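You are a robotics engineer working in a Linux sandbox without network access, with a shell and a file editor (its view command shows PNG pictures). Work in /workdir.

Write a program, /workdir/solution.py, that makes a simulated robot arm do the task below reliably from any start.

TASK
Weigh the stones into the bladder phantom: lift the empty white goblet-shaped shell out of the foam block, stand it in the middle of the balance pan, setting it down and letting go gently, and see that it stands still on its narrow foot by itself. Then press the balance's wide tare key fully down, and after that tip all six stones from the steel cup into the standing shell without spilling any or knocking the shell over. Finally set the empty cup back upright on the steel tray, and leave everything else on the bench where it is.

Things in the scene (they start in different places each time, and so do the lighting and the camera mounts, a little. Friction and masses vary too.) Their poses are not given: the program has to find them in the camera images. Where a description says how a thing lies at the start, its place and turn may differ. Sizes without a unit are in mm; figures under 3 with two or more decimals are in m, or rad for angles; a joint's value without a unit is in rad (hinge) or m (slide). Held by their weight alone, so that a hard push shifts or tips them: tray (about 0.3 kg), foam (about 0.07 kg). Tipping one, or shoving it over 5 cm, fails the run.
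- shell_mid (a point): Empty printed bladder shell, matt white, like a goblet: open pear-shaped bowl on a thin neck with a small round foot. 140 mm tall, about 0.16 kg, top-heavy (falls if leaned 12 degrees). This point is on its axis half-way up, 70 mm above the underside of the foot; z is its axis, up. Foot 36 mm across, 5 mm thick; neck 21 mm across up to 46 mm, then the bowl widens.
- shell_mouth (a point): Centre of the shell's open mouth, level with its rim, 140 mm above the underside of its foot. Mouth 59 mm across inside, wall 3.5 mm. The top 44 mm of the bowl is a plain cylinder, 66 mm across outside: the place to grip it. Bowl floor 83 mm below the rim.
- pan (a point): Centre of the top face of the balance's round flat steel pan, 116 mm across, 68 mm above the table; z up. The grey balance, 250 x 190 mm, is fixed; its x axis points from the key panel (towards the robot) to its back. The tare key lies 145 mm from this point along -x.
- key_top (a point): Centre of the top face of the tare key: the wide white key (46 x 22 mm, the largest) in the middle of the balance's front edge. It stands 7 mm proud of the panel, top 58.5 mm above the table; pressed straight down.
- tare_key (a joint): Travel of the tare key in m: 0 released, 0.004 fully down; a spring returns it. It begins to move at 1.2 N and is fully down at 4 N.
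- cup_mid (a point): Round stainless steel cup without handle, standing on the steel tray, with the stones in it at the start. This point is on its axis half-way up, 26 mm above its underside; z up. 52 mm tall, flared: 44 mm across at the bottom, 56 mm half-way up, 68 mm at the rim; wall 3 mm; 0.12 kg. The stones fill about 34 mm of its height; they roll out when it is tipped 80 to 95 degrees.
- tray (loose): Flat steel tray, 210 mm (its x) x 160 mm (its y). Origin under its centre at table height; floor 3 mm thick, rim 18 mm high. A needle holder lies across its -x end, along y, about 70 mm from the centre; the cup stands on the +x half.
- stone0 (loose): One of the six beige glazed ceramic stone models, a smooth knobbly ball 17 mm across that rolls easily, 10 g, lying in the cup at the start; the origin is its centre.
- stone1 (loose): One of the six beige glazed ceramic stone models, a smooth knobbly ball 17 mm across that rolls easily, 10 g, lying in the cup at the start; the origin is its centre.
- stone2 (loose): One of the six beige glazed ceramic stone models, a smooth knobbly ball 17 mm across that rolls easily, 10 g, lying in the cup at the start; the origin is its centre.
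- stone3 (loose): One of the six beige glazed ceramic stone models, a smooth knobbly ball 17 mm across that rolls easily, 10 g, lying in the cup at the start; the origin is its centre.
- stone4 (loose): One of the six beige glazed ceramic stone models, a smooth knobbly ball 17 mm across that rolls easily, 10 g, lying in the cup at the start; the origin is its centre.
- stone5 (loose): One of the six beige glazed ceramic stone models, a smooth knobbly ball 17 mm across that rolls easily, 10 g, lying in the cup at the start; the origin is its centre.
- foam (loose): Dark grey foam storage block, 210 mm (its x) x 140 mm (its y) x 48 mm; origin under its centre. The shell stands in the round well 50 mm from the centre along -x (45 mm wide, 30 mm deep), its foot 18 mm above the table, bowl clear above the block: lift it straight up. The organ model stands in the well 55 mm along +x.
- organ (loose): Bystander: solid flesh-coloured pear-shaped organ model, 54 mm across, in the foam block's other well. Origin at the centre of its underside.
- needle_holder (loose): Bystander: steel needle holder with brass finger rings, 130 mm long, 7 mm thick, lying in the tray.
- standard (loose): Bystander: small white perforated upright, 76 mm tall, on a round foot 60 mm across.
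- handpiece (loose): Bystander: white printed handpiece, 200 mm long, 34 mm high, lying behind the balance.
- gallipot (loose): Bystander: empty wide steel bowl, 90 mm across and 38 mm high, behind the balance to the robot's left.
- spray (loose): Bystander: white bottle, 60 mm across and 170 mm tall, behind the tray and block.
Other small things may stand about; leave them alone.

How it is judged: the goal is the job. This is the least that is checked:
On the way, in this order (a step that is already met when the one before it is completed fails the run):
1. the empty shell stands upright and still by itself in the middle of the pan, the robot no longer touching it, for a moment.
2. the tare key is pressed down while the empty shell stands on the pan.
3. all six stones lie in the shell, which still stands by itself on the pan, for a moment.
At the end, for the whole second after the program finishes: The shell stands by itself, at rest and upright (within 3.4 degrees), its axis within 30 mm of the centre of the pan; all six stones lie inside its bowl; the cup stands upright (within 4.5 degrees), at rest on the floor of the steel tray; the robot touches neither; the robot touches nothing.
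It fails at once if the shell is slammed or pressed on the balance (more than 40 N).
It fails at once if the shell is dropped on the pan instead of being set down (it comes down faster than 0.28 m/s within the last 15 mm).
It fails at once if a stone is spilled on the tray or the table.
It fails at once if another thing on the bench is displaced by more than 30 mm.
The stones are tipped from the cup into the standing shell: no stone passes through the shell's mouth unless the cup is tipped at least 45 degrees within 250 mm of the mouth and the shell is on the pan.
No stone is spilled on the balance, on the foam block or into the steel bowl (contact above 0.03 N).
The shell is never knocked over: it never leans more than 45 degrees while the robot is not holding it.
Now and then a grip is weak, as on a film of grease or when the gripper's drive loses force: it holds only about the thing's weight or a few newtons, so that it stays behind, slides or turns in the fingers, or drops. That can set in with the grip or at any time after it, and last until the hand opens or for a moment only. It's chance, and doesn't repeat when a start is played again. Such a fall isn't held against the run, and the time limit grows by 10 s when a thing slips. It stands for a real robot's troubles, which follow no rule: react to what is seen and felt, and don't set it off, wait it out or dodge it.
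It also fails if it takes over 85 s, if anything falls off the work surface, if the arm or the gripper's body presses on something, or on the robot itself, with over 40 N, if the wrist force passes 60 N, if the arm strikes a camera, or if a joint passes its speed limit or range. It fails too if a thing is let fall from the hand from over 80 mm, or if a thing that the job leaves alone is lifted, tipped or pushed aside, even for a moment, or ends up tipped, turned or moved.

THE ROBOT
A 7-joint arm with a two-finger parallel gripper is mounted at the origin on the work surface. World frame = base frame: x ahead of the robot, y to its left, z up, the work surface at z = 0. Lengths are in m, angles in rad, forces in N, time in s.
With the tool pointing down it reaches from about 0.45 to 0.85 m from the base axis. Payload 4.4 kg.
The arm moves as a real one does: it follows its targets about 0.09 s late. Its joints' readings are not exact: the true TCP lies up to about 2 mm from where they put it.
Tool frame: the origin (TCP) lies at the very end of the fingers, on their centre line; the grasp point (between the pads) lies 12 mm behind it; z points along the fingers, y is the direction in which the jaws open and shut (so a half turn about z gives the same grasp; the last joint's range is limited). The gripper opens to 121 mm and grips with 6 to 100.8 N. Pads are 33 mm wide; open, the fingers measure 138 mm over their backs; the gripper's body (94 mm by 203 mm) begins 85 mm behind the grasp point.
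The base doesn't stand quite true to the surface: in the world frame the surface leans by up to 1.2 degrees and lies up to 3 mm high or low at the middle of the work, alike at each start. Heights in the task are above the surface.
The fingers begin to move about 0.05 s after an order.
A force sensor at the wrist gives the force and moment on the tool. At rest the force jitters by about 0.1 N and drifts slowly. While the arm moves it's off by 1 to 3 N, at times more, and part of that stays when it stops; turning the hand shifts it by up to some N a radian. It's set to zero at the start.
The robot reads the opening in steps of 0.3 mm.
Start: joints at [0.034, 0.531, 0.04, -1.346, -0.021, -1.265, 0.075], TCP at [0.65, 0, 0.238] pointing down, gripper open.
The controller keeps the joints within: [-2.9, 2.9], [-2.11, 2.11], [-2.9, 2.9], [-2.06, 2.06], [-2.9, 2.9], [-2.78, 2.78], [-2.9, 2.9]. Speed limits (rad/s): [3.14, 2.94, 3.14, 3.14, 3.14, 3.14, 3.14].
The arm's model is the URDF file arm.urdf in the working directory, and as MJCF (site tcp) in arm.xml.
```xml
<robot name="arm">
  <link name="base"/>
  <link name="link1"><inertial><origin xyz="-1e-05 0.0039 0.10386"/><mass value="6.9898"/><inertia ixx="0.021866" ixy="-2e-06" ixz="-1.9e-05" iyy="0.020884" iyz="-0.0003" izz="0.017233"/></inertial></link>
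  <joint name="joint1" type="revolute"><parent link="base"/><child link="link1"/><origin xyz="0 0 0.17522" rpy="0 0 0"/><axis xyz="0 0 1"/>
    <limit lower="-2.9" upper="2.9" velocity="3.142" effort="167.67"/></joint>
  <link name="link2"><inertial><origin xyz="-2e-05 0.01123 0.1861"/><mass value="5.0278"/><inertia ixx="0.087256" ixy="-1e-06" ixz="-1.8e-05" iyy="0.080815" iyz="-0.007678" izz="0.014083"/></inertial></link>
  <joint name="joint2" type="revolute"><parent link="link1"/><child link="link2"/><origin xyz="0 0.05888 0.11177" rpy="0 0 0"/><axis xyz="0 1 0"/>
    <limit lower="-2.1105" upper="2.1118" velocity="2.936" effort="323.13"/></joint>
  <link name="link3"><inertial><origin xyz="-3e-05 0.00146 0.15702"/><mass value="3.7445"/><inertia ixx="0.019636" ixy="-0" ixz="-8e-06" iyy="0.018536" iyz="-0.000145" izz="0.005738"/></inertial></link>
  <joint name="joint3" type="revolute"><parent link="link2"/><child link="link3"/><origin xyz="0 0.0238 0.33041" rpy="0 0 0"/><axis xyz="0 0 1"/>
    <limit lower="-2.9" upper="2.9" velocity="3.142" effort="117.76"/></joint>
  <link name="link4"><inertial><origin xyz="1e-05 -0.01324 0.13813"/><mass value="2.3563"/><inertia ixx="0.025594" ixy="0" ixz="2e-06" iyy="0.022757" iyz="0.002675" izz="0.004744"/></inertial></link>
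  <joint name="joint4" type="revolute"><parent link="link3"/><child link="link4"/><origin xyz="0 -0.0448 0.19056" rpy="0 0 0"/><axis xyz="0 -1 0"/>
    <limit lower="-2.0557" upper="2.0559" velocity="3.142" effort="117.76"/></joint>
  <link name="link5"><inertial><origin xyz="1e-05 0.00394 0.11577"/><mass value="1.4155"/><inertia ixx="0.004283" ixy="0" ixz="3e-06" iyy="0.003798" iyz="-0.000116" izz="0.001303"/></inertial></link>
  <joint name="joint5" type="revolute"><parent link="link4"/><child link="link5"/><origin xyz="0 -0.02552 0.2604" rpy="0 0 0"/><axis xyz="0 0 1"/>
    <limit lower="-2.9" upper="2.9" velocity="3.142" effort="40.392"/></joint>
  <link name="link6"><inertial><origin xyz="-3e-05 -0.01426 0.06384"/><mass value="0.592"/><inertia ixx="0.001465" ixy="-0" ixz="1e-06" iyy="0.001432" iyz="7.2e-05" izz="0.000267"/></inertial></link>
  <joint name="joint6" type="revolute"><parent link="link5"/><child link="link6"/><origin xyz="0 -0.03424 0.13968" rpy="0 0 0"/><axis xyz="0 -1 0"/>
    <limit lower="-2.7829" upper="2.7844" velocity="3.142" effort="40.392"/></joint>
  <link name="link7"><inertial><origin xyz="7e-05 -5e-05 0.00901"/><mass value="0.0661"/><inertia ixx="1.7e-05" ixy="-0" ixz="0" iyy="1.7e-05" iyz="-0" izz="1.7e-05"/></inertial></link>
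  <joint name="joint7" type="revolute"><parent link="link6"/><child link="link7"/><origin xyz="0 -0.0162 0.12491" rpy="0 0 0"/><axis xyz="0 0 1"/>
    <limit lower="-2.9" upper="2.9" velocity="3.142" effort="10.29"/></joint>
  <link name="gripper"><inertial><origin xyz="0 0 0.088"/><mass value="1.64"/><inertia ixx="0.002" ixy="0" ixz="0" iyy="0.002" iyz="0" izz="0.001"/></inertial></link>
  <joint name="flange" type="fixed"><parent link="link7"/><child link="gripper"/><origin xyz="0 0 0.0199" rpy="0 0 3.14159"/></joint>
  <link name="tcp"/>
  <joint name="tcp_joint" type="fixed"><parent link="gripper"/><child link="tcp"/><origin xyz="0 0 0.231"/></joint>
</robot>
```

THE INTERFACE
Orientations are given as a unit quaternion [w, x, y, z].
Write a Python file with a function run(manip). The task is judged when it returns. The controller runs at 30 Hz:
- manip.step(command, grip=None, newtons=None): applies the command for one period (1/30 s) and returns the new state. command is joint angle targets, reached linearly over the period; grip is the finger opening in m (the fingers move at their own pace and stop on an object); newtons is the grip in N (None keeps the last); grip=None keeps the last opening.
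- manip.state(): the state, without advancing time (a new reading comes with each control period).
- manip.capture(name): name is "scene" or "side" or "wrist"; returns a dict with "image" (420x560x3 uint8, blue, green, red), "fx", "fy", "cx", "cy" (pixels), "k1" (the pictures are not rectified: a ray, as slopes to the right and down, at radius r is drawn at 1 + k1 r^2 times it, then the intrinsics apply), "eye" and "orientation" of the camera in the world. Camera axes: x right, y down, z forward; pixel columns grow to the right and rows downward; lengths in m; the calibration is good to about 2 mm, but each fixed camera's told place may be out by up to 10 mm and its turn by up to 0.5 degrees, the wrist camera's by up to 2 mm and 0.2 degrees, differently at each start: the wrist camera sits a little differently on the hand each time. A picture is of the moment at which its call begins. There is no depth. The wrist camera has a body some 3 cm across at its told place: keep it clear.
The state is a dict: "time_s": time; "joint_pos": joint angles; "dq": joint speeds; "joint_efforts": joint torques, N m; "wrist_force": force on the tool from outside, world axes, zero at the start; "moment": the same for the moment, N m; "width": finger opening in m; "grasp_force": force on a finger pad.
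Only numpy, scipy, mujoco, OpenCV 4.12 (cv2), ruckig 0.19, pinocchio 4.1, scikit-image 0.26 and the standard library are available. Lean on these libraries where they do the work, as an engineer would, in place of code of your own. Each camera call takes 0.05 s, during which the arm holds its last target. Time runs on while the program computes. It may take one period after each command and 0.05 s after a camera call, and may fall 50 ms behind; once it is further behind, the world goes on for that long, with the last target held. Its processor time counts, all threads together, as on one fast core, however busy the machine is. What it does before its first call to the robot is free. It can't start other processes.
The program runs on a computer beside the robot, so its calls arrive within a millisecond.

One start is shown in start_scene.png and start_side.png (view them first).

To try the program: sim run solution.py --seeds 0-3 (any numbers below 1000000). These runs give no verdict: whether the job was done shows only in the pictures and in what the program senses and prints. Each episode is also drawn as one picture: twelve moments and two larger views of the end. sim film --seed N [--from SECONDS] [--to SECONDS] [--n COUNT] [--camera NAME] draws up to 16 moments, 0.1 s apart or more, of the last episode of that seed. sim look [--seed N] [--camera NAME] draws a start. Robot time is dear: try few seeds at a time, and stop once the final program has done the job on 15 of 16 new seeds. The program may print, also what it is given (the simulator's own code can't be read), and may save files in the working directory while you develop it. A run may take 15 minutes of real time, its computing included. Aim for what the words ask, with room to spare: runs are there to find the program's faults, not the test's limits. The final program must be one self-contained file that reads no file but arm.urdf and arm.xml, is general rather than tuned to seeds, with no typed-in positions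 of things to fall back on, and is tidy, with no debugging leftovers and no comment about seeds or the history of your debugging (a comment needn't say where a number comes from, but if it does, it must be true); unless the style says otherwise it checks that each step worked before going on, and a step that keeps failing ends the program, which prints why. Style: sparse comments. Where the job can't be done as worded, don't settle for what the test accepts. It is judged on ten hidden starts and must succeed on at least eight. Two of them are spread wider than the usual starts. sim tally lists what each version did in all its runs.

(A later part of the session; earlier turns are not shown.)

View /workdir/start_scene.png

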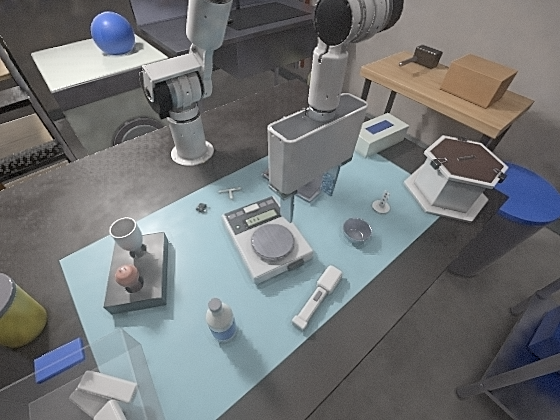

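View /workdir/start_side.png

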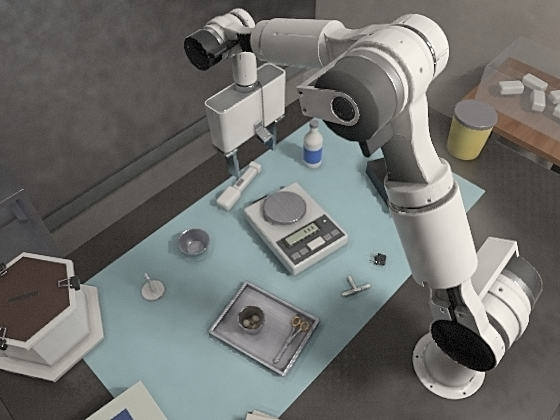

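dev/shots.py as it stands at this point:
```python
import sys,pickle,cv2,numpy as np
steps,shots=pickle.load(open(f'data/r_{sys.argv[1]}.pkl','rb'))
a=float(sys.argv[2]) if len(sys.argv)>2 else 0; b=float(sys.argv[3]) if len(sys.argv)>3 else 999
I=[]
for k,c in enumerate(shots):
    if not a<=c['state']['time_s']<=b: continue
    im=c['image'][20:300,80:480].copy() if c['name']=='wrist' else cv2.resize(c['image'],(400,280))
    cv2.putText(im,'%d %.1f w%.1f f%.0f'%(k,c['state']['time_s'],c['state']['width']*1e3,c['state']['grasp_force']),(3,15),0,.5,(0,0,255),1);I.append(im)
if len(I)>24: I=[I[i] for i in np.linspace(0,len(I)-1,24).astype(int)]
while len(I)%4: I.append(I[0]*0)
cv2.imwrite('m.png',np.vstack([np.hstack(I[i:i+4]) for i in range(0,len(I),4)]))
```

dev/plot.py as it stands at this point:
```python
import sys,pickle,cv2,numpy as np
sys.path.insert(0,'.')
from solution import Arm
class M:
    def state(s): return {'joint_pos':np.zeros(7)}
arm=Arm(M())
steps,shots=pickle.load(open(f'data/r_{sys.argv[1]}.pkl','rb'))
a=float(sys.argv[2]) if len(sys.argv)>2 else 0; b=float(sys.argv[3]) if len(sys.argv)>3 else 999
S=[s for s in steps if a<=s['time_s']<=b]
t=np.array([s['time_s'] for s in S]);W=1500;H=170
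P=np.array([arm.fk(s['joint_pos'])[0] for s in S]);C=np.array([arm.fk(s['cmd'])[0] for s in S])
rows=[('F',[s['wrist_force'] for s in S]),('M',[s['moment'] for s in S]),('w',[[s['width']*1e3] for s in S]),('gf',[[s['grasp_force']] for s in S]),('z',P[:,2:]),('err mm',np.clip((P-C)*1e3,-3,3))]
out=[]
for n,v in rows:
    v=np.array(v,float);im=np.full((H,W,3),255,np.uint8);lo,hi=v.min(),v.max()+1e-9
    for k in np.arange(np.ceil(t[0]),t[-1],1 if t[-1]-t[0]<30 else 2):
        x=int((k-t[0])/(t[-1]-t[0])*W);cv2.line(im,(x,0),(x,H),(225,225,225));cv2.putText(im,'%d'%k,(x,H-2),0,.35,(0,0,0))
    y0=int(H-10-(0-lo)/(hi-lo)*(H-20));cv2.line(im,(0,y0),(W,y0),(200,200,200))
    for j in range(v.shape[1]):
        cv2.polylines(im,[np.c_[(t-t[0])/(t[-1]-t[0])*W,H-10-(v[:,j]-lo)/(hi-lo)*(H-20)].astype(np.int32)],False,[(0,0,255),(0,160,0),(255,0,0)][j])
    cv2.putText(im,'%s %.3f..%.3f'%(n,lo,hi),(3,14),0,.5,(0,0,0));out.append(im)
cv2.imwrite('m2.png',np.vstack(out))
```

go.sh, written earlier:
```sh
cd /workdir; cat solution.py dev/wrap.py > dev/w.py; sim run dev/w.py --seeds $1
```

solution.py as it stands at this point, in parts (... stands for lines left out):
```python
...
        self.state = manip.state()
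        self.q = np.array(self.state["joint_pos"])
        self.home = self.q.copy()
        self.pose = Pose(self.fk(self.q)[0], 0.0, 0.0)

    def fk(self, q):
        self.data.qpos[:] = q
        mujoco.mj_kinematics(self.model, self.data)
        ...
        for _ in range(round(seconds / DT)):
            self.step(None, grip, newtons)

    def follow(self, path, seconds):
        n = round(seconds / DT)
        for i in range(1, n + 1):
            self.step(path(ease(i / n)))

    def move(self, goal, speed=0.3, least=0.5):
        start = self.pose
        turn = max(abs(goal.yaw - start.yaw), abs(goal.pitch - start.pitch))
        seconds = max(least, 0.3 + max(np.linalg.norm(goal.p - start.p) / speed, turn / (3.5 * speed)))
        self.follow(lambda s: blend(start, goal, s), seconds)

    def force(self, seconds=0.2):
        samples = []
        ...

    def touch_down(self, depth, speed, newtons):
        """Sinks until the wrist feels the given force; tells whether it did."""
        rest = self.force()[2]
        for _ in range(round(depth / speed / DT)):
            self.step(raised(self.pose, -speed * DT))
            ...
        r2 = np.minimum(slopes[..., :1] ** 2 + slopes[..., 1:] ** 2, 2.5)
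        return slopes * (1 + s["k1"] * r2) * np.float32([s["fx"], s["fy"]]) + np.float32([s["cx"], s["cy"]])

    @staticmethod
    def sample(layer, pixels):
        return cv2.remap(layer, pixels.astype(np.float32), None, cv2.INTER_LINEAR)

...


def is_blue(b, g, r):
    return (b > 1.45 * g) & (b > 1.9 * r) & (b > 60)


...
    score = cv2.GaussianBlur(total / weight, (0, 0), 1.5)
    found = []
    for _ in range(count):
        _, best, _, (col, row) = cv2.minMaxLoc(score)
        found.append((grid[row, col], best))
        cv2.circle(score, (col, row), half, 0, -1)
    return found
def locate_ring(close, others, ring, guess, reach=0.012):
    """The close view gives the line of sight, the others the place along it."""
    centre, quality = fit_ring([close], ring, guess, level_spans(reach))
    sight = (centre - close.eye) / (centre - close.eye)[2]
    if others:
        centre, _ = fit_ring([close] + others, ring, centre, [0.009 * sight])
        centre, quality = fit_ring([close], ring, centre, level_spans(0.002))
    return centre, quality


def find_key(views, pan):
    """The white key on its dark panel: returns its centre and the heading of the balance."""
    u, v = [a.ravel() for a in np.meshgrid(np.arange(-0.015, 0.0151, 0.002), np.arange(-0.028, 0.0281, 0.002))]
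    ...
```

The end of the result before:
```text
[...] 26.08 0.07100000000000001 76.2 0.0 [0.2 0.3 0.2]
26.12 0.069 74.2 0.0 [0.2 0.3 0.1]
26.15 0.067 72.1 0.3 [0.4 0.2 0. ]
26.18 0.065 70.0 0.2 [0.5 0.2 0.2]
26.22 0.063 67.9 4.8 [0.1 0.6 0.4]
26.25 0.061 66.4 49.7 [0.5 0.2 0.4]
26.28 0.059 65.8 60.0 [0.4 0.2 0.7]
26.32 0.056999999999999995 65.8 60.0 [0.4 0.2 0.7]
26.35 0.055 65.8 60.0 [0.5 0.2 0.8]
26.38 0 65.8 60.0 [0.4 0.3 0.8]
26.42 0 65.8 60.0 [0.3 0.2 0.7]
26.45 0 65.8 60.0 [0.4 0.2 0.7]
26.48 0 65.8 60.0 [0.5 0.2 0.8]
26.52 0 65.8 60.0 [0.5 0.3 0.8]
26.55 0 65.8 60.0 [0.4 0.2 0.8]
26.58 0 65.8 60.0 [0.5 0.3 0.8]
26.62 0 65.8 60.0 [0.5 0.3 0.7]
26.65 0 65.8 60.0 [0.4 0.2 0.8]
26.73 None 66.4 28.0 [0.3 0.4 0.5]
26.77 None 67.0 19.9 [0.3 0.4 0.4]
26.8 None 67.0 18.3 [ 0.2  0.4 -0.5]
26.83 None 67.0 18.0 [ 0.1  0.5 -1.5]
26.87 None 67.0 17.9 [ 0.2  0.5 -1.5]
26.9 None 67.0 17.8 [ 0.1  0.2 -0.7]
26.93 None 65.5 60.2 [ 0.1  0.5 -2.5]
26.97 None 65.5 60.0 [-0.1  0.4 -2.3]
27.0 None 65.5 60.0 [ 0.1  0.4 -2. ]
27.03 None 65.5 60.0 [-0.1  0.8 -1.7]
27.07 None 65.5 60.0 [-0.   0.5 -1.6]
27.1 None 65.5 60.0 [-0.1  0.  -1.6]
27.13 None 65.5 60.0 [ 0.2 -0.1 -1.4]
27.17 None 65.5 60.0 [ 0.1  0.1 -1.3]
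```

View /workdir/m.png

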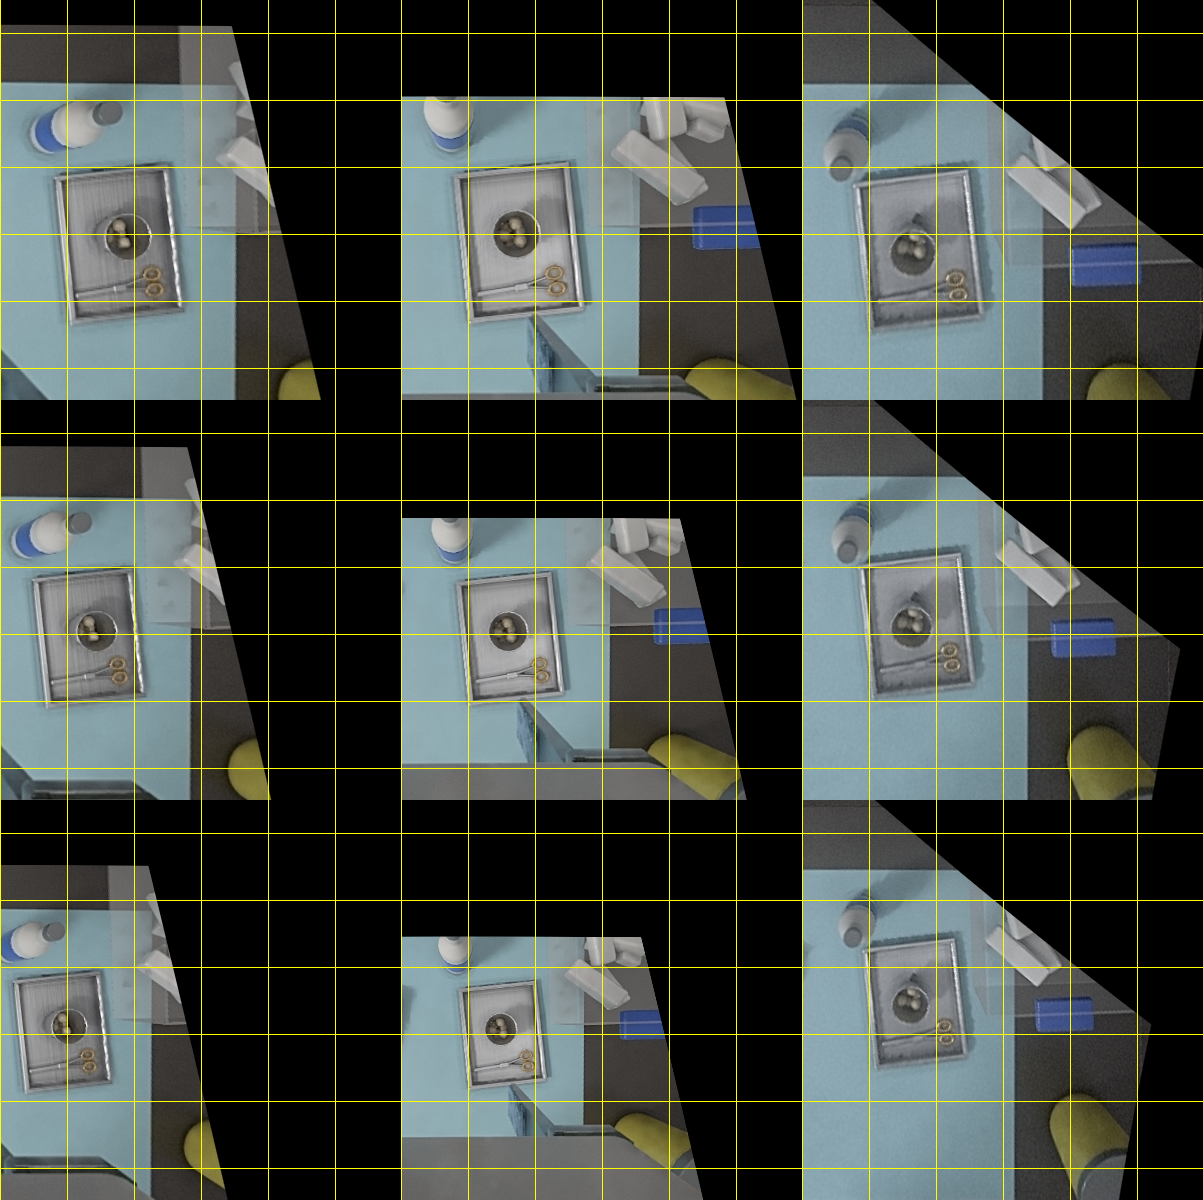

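```bash
cd /workdir; python - <<'E'
s=open('solution.py').read()
head=s[:s.index('def find_key')]
head=head.replace('''    def follow(self, path, seconds):
        n = round(seconds / DT)
        for i in range(1, n + 1):
            self.step(path(ease(i / n)))

    def move(self, goal, speed=0.3, least=0.5):
        start = self.pose
        turn = max(abs(goal.yaw - start.yaw), abs(goal.pitch - start.pitch))
        seconds = max(least, 0.3 + max(np.linalg.norm(goal.p - start.p) / speed, turn / (3.5 * speed)))
        self.follow(lambda s: blend(start, goal, s), seconds)
''','''    def follow(self, path, seconds, stop=None):
        """Runs along path(0..1), braking early if stop() says so; returns how far it got."""
        n = round(seconds / DT)
        s = 0.0
        for i in range(1, n + 1):
            rate, s = ease(i / n) - s, ease(i / n)
            self.step(path(s))
            if stop and i < n and stop():
                for share in (0.7, 0.4, 0.15):
                    s = min(1.0, s + share * rate)
                    self.step(path(s))
                break
        return s

    def move(self, goal, speed=0.3, stop=None):
        start = self.pose
        turn = max(abs(goal.yaw - start.yaw), abs(goal.pitch - start.pitch))
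        seconds = 0.35 + max(np.linalg.norm(goal.p - start.p) / speed, turn / (3.5 * speed))
        return self.follow(lambda s: blend(start, goal, s), seconds, stop) == 1

    def grip(self, size, newtons):
        """Closes slowly on a thing of this width; tells whether one is between the pads."""
        for width in np.linspace(size + 0.014, size - 0.012, 14):
            self.step(grip=width, newtons=newtons)
        self.wait(0.15, grip=0)
        self.newtons, self.width = newtons, self.state["width"]
        return abs(self.width - size) < 0.009

    def release(self, opening):
        width = self.state["width"]
        for width in np.linspace(width, width + 0.008, 12):
            self.step(grip=width, newtons=8)
        self.wait(0.25, grip=opening)

    def weak(self):
        return self.state["grasp_force"] < 0.5 * self.newtons

    def empty(self):
        return self.state["width"] < 0.04
''')
head=head.replace('''        self.pose = Pose(self.fk(self.q)[0], 0.0, 0.0)
''','''        self.pose = Pose(self.fk(self.q)[0], 0.0, 0.0)
        self.newtons = self.width = 0.0
''')
head=head.replace("rest = self.force()[2]","rest = self.force(0.1)[2]")
head=head.replace("(b > 1.45 * g) & (b > 1.9 * r) & (b > 60)","(b > 1.3 * g) & (b > 1.6 * r) & (b > 45)")
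tail='''def key_contrast(views, centres, yaws):
    """How much brighter a key-sized patch is than the panel round it."""
    u, v = [a.ravel() for a in np.meshgrid(np.arange(-0.0155, 0.016, 0.001), np.arange(-0.028, 0.029, 0.002))]
    inside = (np.abs(u) < 0.011) & (np.abs(v) < 0.023)
    template = inside / inside.sum() - ~inside / (~inside).sum()
    c, s = np.cos(yaws).reshape(-1, 1), np.sin(yaws).reshape(-1, 1)
    points = centres[:, None] + np.stack([c * u - s * v, s * u + c * v, 0 * c * u], -1)
    total = 0
    for view in views:
        if view.sees(centres.mean(axis=0)):
            total = total + view.sample(view.grey, view.project(points)) @ template
    return total + np.zeros(len(centres))


def find_key(close, others, pan):
    """Returns the tare key's centre, the heading of the balance and the key's contrast."""
    yaws = np.radians(np.arange(-80, 80, 1.0))
    centres = pan + (KEY_HEIGHT - PAN.height) * UP - KEY_OFFSET * np.array([heading(a) for a in yaws])
    best = key_contrast([close], centres, yaws).argmax()
    yaw, shifts = yaws[best], np.arange(-0.005, 0.0051, 0.001)
    centres = centres[best] + plane_grid(shifts, shifts, 0.0).reshape(-1, 3)
    scores = key_contrast([close], centres, yaw)
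    key = centres[scores.argmax()]
    centres = key + np.arange(-0.012, 0.0121, 0.0005)[:, None] * close.sight(key)
    return centres[key_contrast([close] + others, centres, yaw).argmax()], yaw, scores.max()


def find_bottle(views):
    """The spray bottle, by the side of its blue label that faces each camera; None if unseen."""
    grid = plane_grid(BENCH_X[::2], BENCH_Y[::2], 0.055)
    votes = 0
    for view in views:
        towards = (view.eye - grid) * [1, 1, 0]
        label = grid + 0.03 * towards / (np.linalg.norm(towards, axis=-1, keepdims=True) + 1e-6)
        votes = votes + cv2.GaussianBlur(colour_share(view, view.project(label), is_blue), (0, 0), 3)
    votes *= (grid[..., 0] > 0.55) & (np.abs(grid[..., 1]) < 0.48)
    _, best, _, (col, row) = cv2.minMaxLoc(votes)
    return grid[row, col] if best > 1 else None


def beige_share(view, centre, radius, normal=UP):
    disc = centre + np.sqrt(np.linspace(0.02, 1, 14))[:, None, None] * radius * circle(normal)
    pixels = view.project(disc)
    clear = view.sample(view.clear, pixels)
    return (colour_share(view, pixels, is_beige) * clear).sum() / max(clear.sum(), 1)


class Hold:
    """A gripped vessel: the centre and axis of its opening, in the tool frame."""

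    def __init__(self, view, ring, centre):
        p, rot = view.tool
        self.ring = ring
        self.axis = rot.T @ UP
        self.centre = rot.T @ (centre - p) * [1, 0, 1]
        seen, _ = fit_ring([view], ring, p + rot @ self.centre, 0.004 * rot.T[:2], UP)
        self.seen = rot.T @ (seen - p)

    def slide(self, view):
        """How far the vessel has slid down its axis since it was gripped, and how well it is seen."""
        p, rot = view.tool
        slides = np.arange(-0.004, 0.045, 0.0005)
        scores = ring_scores([view], self.ring, p + (self.seen - slides[:, None] * self.axis) @ rot.T, rot @ self.axis)
        best = (scores - 1.5 * np.abs(slides)).argmax()
        return slides[best], scores[best]

    def pose(self, place, yaw, pitch):
        """The hand's pose that brings the centre of the opening to a place."""
        return Pose(place - rotation(yaw, pitch) @ self.centre, yaw, pitch)


class Job:
    def __init__(self, manip):
        self.manip = manip
        self.arm = Arm(manip)

    def say(self, *words):
        print(f"{self.arm.state['time_s']:5.1f} s:", *words)

    def first_reachable(self, poses):
        for pose in poses:
            if self.arm.reaches(pose):
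                return pose
        raise Failure("a target is out of the arm's reach")

    def look_at(self, target, height, back=0.06):
        yaw = azimuth(target)
        pose = self.first_reachable(Pose(target + height * UP - back * heading(yaw), yaw, pitch)
                                    for pitch in np.radians(np.arange(0, 40, 4)))
        self.arm.move(pose, 0.35)
        return self.arm.look()

    def survey(self):
        arm = self.arm
        self.views = []
        for y in (0.14, -0.14):
            arm.move(Pose(np.array([0.53, y, 0.38]), 0.0, np.radians(10)), 0.35)
            self.views.append(arm.look())
        self.overview = self.views + [View(self.manip.capture(name)) for name in ("scene", "side")]

    def measure_balance(self):
        for guess in ring_candidates(self.overview, PAN):
            view = self.look_at(guess, 0.19, 0.11)
            pan, quality = fit_ring([view], PAN, guess, level_spans(0.012))
            self.key, self.key_yaw, contrast = find_key(view, self.views, pan)
            self.pan = pan + (self.key[2] + PAN.height - KEY_HEIGHT - pan[2]) * view.sight(pan)
            self.say("pan", self.pan, quality, "key", self.key, self.key_yaw, contrast)
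            if quality > 0.35 and contrast > 20:
                self.views.append(view)
                return
        raise Failure("the balance was not found")

    def find_shell(self, guesses):
        for guess in guesses:
            mouth, quality = locate_ring(self.look_at(guess, 0.07), self.views, MOUTH, guess)
            self.say("mouth", mouth, quality)
            if quality > 0.45:
                return mouth
        raise Failure("no upright shell was found")

    def pick_shell(self, mouth):
        """Lifts the shell clear of the block; returns None, the hand open above it, if the grip does not hold."""
        arm = self.arm
        yaw = azimuth(mouth)
        grasp = self.first_reachable(Pose(mouth - 0.028 * UP + PAD_DEPTH * rotation(yaw, pitch)[:, 2], yaw, pitch)
                                     for pitch in np.radians(np.arange(0, 33, 4)))
        arm.step(grip=0.1)
        arm.move(raised(grasp, 0.06))
        arm.move(grasp, 0.15)
        if arm.grip(2 * MOUTH.radii[1], 30):
            hold = Hold(arm.look(0), MOUTH, mouth)
            arm.move(raised(grasp, 0.018), 0.1)
            slide, quality = hold.slide(arm.look(0.1))
            self.say("shell slide", slide, quality)
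            if slide < 0.006 and not arm.weak() and arm.move(raised(grasp, 0.115), 0.2, arm.weak):
                return hold
            self.say("the grip on the shell is weak")
            if not arm.empty():
                slide, quality = hold.slide(arm.look(0))
                arm.move(raised(grasp, min(slide + 0.008, arm.pose.p[2] - grasp.p[2])), 0.15)
                arm.touch_down(arm.pose.p[2] - grasp.p[2] + 0.001, 0.02, 3)
        arm.release(0.1)
        arm.move(raised(grasp, 0.09), 0.2)
        return None

    def place_shell(self, hold):
        arm = self.arm
        stand = hold.pose(self.pan + SHELL_HEIGHT * UP, azimuth(self.pan), arm.pose.pitch)
        arm.move(raised(stand, 0.06), 0.3)
        if arm.empty():
            return False
        slide, quality = hold.slide(arm.look(0))
        self.say("shell slide", slide, quality)
        arm.move(raised(stand, slide + 0.009), 0.12)
        arm.wait(0.1)
        if not arm.touch_down(slide + 0.022, 0.011, 2.5):
            return False
        self.say("touch", arm.tool()[0] - stand.p)
        arm.wait(0.15)
        slide, quality = hold.slide(arm.look(0))
        self.say("shell slide", slide, quality)
        p, rot = arm.tool()
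        self.mouth = p + rot @ hold.centre
        self.mouth[2] = np.clip(self.mouth[2], self.pan[2] + SHELL_HEIGHT - 0.005, self.pan[2] + SHELL_HEIGHT + 0.005)
        arm.release(0.11)
        arm.move(raised(arm.pose, 0.07), 0.18)
        return True

    def shell_stands(self):
        first, quality = fit_ring([self.look_at(self.mouth, 0.045)], MOUTH, self.mouth, level_spans(0.015))
        second, _ = fit_ring([self.arm.look(0.3)], MOUTH, first, level_spans(0.005))
        self.say("standing", self.mouth, first, second, quality)
        self.mouth = second
        return quality > 0.4 and np.linalg.norm(second - first) < 0.002

    def stand_shell(self):
        guesses = ring_candidates(self.overview, MOUTH, is_white)
        for _ in range(4):
            mouth = self.find_shell(guesses)
            guesses = [mouth]
            hold = self.pick_shell(mouth)
            if hold:
                if self.place_shell(hold) and self.shell_stands():
                    return
                raise Failure("the shell does not stand on the pan")
        raise Failure("the shell could not be lifted")

    def tare(self):
        arm = self.arm
        for _ in range(3):
            target = self.key - 0.002 * heading(self.key_yaw)
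            lowest = self.first_reachable(Pose(target - 0.01 * UP, self.key_yaw, pitch)
                                          for pitch in np.radians(np.arange(0, 13, 2)))
            press = raised(lowest, 0.01)
            arm.step(grip=0, newtons=30)
            arm.move(raised(press, 0.19))
            arm.move(raised(press, 0.008), 0.25)
            arm.wait(0.15)
            rest = arm.force()[2]
            met = arm.touch_down(0.018, 0.012, 0.9)
            top = arm.pose.p[2]
            while met and arm.state["wrist_force"][2] - rest < 7 and top - arm.pose.p[2] < 0.009:
                arm.step(raised(arm.pose, -0.007 * DT))
            arm.wait(0.1)
            load, travel = arm.force(0.3)[2] - rest, top - arm.pose.p[2]
            self.say("key", top - press.p[2], load, travel)
            arm.move(raised(press, 0.2), 0.3)
            if load > 6 and travel > 0.002:
                return
            arm.wait(0.7, grip=OPEN)
            self.key, self.key_yaw, _ = find_key(arm.look(), self.views, self.pan)
        raise Failure("the tare key did not go down")

    def cup_yaw(self, rim):
        """Leans the hand towards the base as far as the elbow allows, clear of the bottle."""
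        side = np.sign(rim[1] - self.pan[1])
        options = []
        for inward in np.radians(np.arange(48, -60, -6)):
            yaw = azimuth(rim) - side * (np.pi / 2 - inward)
            if self.arm.reaches(Pose(rim - 0.025 * UP, yaw, CUP_LEAN)):
                gap = np.inf
                if self.bottle is not None:
                    x, y, _ = rotation(yaw, 0).T @ (self.bottle - rim)
                    gap = np.hypot(max(abs(x + 0.05) - 0.1, 0), max(abs(y) - 0.102, 0)) - 0.03
                options.append((min(gap, 0.025), inward, yaw))
                if gap >= 0.025:
                    break
        if not options:
            raise Failure("the cup is out of the arm's reach")
        return max(options)[2]

    def find_cup(self, guesses):
        arm = self.arm
        arm.step(grip=OPEN)
        for guess in guesses:
            yaw = self.cup_yaw(guess)
            vantage = self.first_reachable(Pose(guess + 0.09 * UP - 0.04 * heading(yaw), yaw, pitch)
                                           for pitch in np.radians([-20, -15, -10, -5, 0, -25, -30, -35]))
            if np.linalg.norm((arm.pose.p - vantage.p)[:2]) > 0.08:
                arm.move(raised(arm.pose, max(0.25 - arm.pose.p[2], 0)), 0.4)
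                arm.move(raised(vantage, 0.11), 0.4)
            arm.move(vantage)
            view = arm.look()
            rim, quality = locate_ring(view, self.views, RIM, guess)
            stones = beige_share(view, rim - 0.025 * UP, 0.02)
            self.say("rim", rim, quality, yaw, stones)
            if quality > 0.35:
                return rim, yaw
        raise Failure("no upright cup was found")

    def pick_cup(self, rim, yaw):
        """Lifts the cup off the tray; returns None, the hand open above it, if the grip does not hold."""
        arm = self.arm
        grasp = Pose(rim - 0.009 * UP + PAD_DEPTH * rotation(yaw, CUP_LEAN)[:, 2], yaw, CUP_LEAN)
        arm.step(grip=0.095)
        arm.move(raised(grasp, 0.045))
        arm.move(grasp, 0.15)
        if arm.grip(2 * RIM.radii[1], 60):
            hold = Hold(arm.look(0), RIM, rim)
            arm.move(raised(grasp, 0.012), 0.1)
            slide, quality = hold.slide(arm.look(0.1))
            self.say("cup slide", slide, quality)
            if slide < 0.004 and not arm.weak():
                return hold
            self.say("the grip on the cup is weak")
            arm.touch_down(0.012, 0.025, 3)
        arm.release(0.095)
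        arm.move(raised(grasp, 0.06), 0.2)
        return None

    def tip_cup(self, hold, side):
        """Pours about the cup's lip, held just above the mouth; tells whether the cup was emptied."""
        arm = self.arm
        way = azimuth(self.mouth) - side * np.pi / 2
        lip = RIM.radii[1] * rotation(0, CUP_LEAN).T @ heading(0)

        def tipped(degrees):
            pitch = CUP_LEAN + np.radians(degrees)
            early = max(0.0, 1 - degrees / 68)
            place = self.mouth + (0.008 + 0.04 * early) * UP - (0.015 + 0.05 * early ** 2) * heading(way)
            return hold.pose(place - rotation(way, pitch) @ lip, way, pitch)

        def turn(start, end, seconds, stop=arm.weak):
            return start + (end - start) * arm.follow(lambda s: tipped(start + (end - start) * s), seconds, stop)

        def firm(view):
            slide, quality = hold.slide(view)
            self.say("cup slide", slide, quality)
            return abs(slide) < 0.005 and quality > 0.35 and not arm.weak()

        if not arm.move(raised(arm.pose, 0.25 - arm.pose.p[2]), 0.27, arm.weak):
            return False
        arm.move(tipped(0), 0.33)
        if not firm(arm.look(0)):
            return False
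        tilt, emptied = turn(0, 58, 1.4), False
        view = arm.look(0.15)
        if firm(view):
            mouth, quality = fit_ring([view], MOUTH, self.mouth, [0.007 * UP, 0.004 * view.tool[1][:, 1]])
            self.say("mouth", mouth - self.mouth, quality)
            if quality > 0.35:
                self.mouth = mouth
            tilt = turn(tilt, 74, 0.7)
            for end, seconds in ((106, 2.8), (120, 1.0)):
                if arm.weak():
                    break
                tilt = turn(tilt, end, seconds)
                view = arm.look(0.3)
                p, rot = view.tool
                left = beige_share(view, p + rot @ hold.centre, 0.026, rot @ hold.axis)
                self.say("left", left)
                if not firm(view):
                    break
                emptied = left < 0.04 and tilt >= end
                if emptied:
                    break
        turn(tilt, 0, 0.6 + tilt / 75, None)
        return emptied

    def place_cup(self, hold, rim, yaw):
        arm = self.arm
        rest = hold.pose(rim, yaw, CUP_LEAN)
        if np.linalg.norm((arm.pose.p - rest.p)[:2]) > 0.02:
            arm.move(raised(rest, 0.25 - rest.p[2]), 0.33)
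        arm.move(raised(rest, 0.03), 0.3)
        slide, quality = hold.slide(arm.look(0))
        self.say("cup slide", slide, quality)
        arm.move(raised(rest, slide + 0.007), 0.12)
        arm.wait(0.1)
        self.say("cup", arm.touch_down(slide + 0.012, 0.012, 2.5), arm.tool()[0] - rest.p)
        arm.release(0.095)
        arm.move(raised(rest, 0.06), 0.2)

    def pour(self):
        guesses = ring_candidates(self.overview, RIM, is_beige)
        for _ in range(4):
            rim, yaw = self.find_cup(guesses)
            guesses = [rim]
            hold = self.pick_cup(rim, yaw)
            if hold:
                emptied = self.tip_cup(hold, np.sign(rim[1] - self.pan[1]))
                self.place_cup(hold, rim, yaw)
                if emptied:
                    self.find_cup(guesses)
                    return
        raise Failure("the cup could not be emptied")


def run(manip):
    np.set_printoptions(precision=4, suppress=True)
    cv2.setNumThreads(1)
    job = Job(manip)
    try:
        job.survey()
        job.bottle = find_bottle(job.overview)
        job.say("bottle", job.bottle)
        job.measure_balance()
        job.stand_shell()
        job.tare()
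        job.pour()
        job.say("done")
    except Failure as reason:
        job.say("stopped:", reason)
'''
head=head.replace("found.append((grid[row, col], best))","found.append(grid[row, col])").replace("_, best, _, (col, row) = cv2.minMaxLoc(score)","col, row = cv2.minMaxLoc(score)[3]")
head=head.replace("    sight = (centre - close.eye) / (centre - close.eye)[2]\n","").replace("0.009 * sight","0.009 * close.sight(centre)")
head=head.replace('''    @staticmethod
    def sample''','''    def sight(self, point):
        """The line of sight through a point, per unit of height."""
        return (point - self.eye) / (point - self.eye)[2]

    def sees(self, point):
        return self.sample(self.clear, self.project(point + 0.025 * circle(UP)[None])).min() > 0.5

    @staticmethod
    def sample''')
open('solution.py','w').write(head+tail)
E
cat >> dev/wrap.py <<'E'
    ev=[];nw=None;on=False
    for a in r.steps:
        if a['newtons'] is not None: nw=a['newtons']; on=False
        if nw and nw>20 and a['grip']==0 and a['width']>.04 and a['grasp_force']>1: on=True
        if on and a['grasp_force']<.8*nw: ev.append((round(a['time_s'],2),round(a['grasp_force'],1),round(a['width']*1e3,1)))
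    if ev: print('WEAK',len(ev),ev[:3],ev[-1])
E
sed -i 's/sim run dev\/w.py --seeds $1/sim run dev\/w.py --seeds $1 | sed -E "s\/([0-9]\\.[0-9]{4})[0-9]+\/\\1\/g; s\/forces smoothed.*limit\/\/"/' dev/go.sh; cat dev/go.sh; sh dev/go.sh 2-5
```

```text
cd /workdir; cat solution.py dev/wrap.py > dev/w.py; sim run dev/w.py --seeds $1 | sed -E "s/([0-9]\.[0-9]{4})[0-9]+/\1/g; s/forces smoothed.*limit//"
seed 2: ran (42.04 s, 0.21 s of it while the program computed)
  peaks (): {'wrist_N': 14.47, 'joint_speed': 0.73}
  printed:
      2.6 s: bottle [ 0.765 -0.27   0.055]
      3.9 s: pan [ 0.5987 -0.032   0.0615] 0.6794 key [ 0.4546 -0.0014  0.052 ] -0.2094 123.8524
      5.2 s: mouth [0.5117 0.236  0.1545] 0.8023
      7.9 s: shell slide -0.0005 0.7306
     10.1 s: shell slide -0.0005 0.7048
     11.9 s: touch [ 0.0001 -0.0001  0.0007]
     12.1 s: shell slide -0.001 0.7005
     14.6 s: standing [ 0.5993 -0.0321  0.2021] [ 0.599  -0.0324  0.2021] [ 0.599  -0.0322  0.2021] 0.6789
     18.1 s: key 0.0036 14.4354 0.0035
     21.8 s: rim [ 0.444  -0.4032  0.0494] 0.6183 0.0067 0.6417
     24.4 s: cup slide 0.001 0.5703
     27.2 s: cup slide -0.001 0.6007
     28.8 s: cup slide 0.0 0.5920
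     28.8 s: mouth [ 0.0014 -0.0001  0.0006] 0.5773
     32.7 s: left 0.0
     32.7 s: cup slide -0.0005 0.5528
     37.3 s: cup slide 0.0 0.6001
     38.6 s: cup True [ 0.0004 -0.0001  0.0032]
     40.7 s: rim [ 0.4451 -0.4039  0.0487] 0.6186 -0.0042 0.0
     40.7 s: done
    log 33001
    WEAK 11 [(23.69, 44.6, 65.8), (23.73, 14.0, 65.2), (23.76, 5.4, 65.5)] (24.07, 3.8, 65.8)
seed 3: ran (42.06 s, 0.19 s of it while the program computed)
  peaks (): {'wrist_N': 13.93, 'joint_speed': 0.69}
  printed:
      2.6 s: bottle [ 0.705 -0.23   0.055]
      3.9 s: pan [ 0.5916 -0.0267  0.0615] 0.6508 key [ 0.4433 -0.0303  0.052 ] 0.0174 93.7339
      5.7 s: mouth [0.4764 0.4105 0.158 ] 0.7952
      8.4 s: shell slide 0.0 0.7048
     11.2 s: shell slide -0.0005 0.6617
     12.8 s: touch [0.0002 0.0001 0.003 ]
     12.9 s: shell slide -0.0005 0.6568
     15.5 s: standing [ 0.5923 -0.0267  0.2044] [ 0.5926 -0.0267  0.2044] [ 0.5926 -0.0267  0.2044] 0.6417
     18.9 s: key 0.0036 13.8605 0.0032
     22.4 s: rim [ 0.4736 -0.3468  0.0539] 0.5759 0.2165 0.5725
     25.0 s: cup slide -0.0005 0.6819
     27.6 s: cup slide -0.001 0.5387
     29.2 s: cup slide -0.001 0.5909
     29.2 s: mouth [-0.0009  0.     -0.004 ] 0.5753
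     33.0 s: left 0.0
     33.0 s: cup slide -0.0025 0.5104
     37.6 s: cup slide -0.004 0.5891
     38.6 s: cup True [0.001  0.0004 0.0026]
     40.7 s: rim [ 0.4736 -0.3468  0.0534] 0.5812 0.2057 0.0
     40.7 s: done
    log 31968
seed 4: ran (42.07 s, 0.2 s of it while the program computed)
  peaks (): {'wrist_N': 15.47, 'joint_speed': 0.74}
  printed:
      2.6 s: bottle [ 0.735 -0.31   0.055]
      3.9 s: pan [ 0.6341 -0.0085  0.06  ] 0.6914 key [0.4925 0.0212 0.0505] -0.2094 112.1224
      5.5 s: mouth [0.4068 0.313  0.1553] 0.7716
      8.2 s: shell slide -0.0005 0.5966
     10.8 s: shell slide -0.0005 0.7088
     12.5 s: touch [0.     0.     0.0021]
     12.6 s: shell slide 0.0 0.6949
     15.1 s: standing [ 0.6346 -0.0085  0.202 ] [ 0.6344 -0.0091  0.202 ] [ 0.6345 -0.009   0.202 ] 0.6597
     18.6 s: key 0.0040 15.2341 0.0032
     22.1 s: rim [ 0.5903 -0.2965  0.0446] 0.5710 0.2727 0.1339
     24.6 s: cup slide 0.0 0.5384
     27.3 s: cup slide 0.0 0.6149
     28.9 s: cup slide -0.001 0.5770
     28.9 s: mouth [-0.0006  0.     -0.0016] 0.6278
     32.7 s: left 0.0
     32.7 s: cup slide -0.002 0.6082
     37.2 s: cup slide -0.0015 0.5553
     38.5 s: cup True [ 0.0002 -0.      0.0007]
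     40.7 s: rim [ 0.5903 -0.2963  0.0461] 0.5695 0.2675 0.0
     40.7 s: done
    log 28682
seed 5: ran (41.56 s, 0.19 s of it while the program computed)
  peaks (): {'wrist_N': 14.97, 'joint_speed': 0.76}
  printed:
      2.6 s: bottle [ 0.715 -0.26   0.055]
      4.0 s: pan [0.6316 0.0253 0.0595] 0.6378 key [0.4854 0.0408 0.05  ] -0.1047 116.6145
      5.6 s: mouth [ 0.4011 -0.3045  0.1503] 0.8049
      8.3 s: shell slide 0.0 0.6706
     10.9 s: shell slide -0.0005 0.4399
     12.6 s: touch [ 0.     -0.0001  0.0021]
     12.7 s: shell slide -0.0005 0.4430
     15.2 s: standing [0.632  0.0252 0.2016] [0.6311 0.0246 0.2016] [0.631  0.0245 0.2016] 0.5857
     18.6 s: key 0.0044 14.8605 0.0030
     22.1 s: rim [0.4176 0.2961 0.0504] 0.5332 -0.9612 0.7209
     24.7 s: cup slide 0.0 0.6182
     27.0 s: cup slide -0.0015 0.5618
     28.6 s: cup slide -0.0015 0.6156
     28.6 s: mouth [-0.0028 -0.0001 -0.0006] 0.6067
     32.4 s: left 0.0
     32.4 s: cup slide -0.0015 0.5835
     36.6 s: cup slide 0.0 0.6196
     38.0 s: cup True [ 0. -0. -0.]
     40.2 s: rim [0.4186 0.2964 0.0497] 0.4480 -0.9540 0.0
     40.2 s: done
    log 70332
seed 2 drawn, picture: /workdir/pics/film_15_2.png
seed 3 drawn, picture: /workdir/pics/film_15_3.png
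seed 4 drawn, picture: /workdir/pics/film_15_4.png
seed 5 drawn, picture: /workdir/pics/film_15_5.png
4 run
```

View /workdir/pics/film_15_4.png

```bash
cd /workdir; python dev/shots.py 31968 4; python dev/plot.py 31968 20
```

View /workdir/m.png

View /workdir/m2.png

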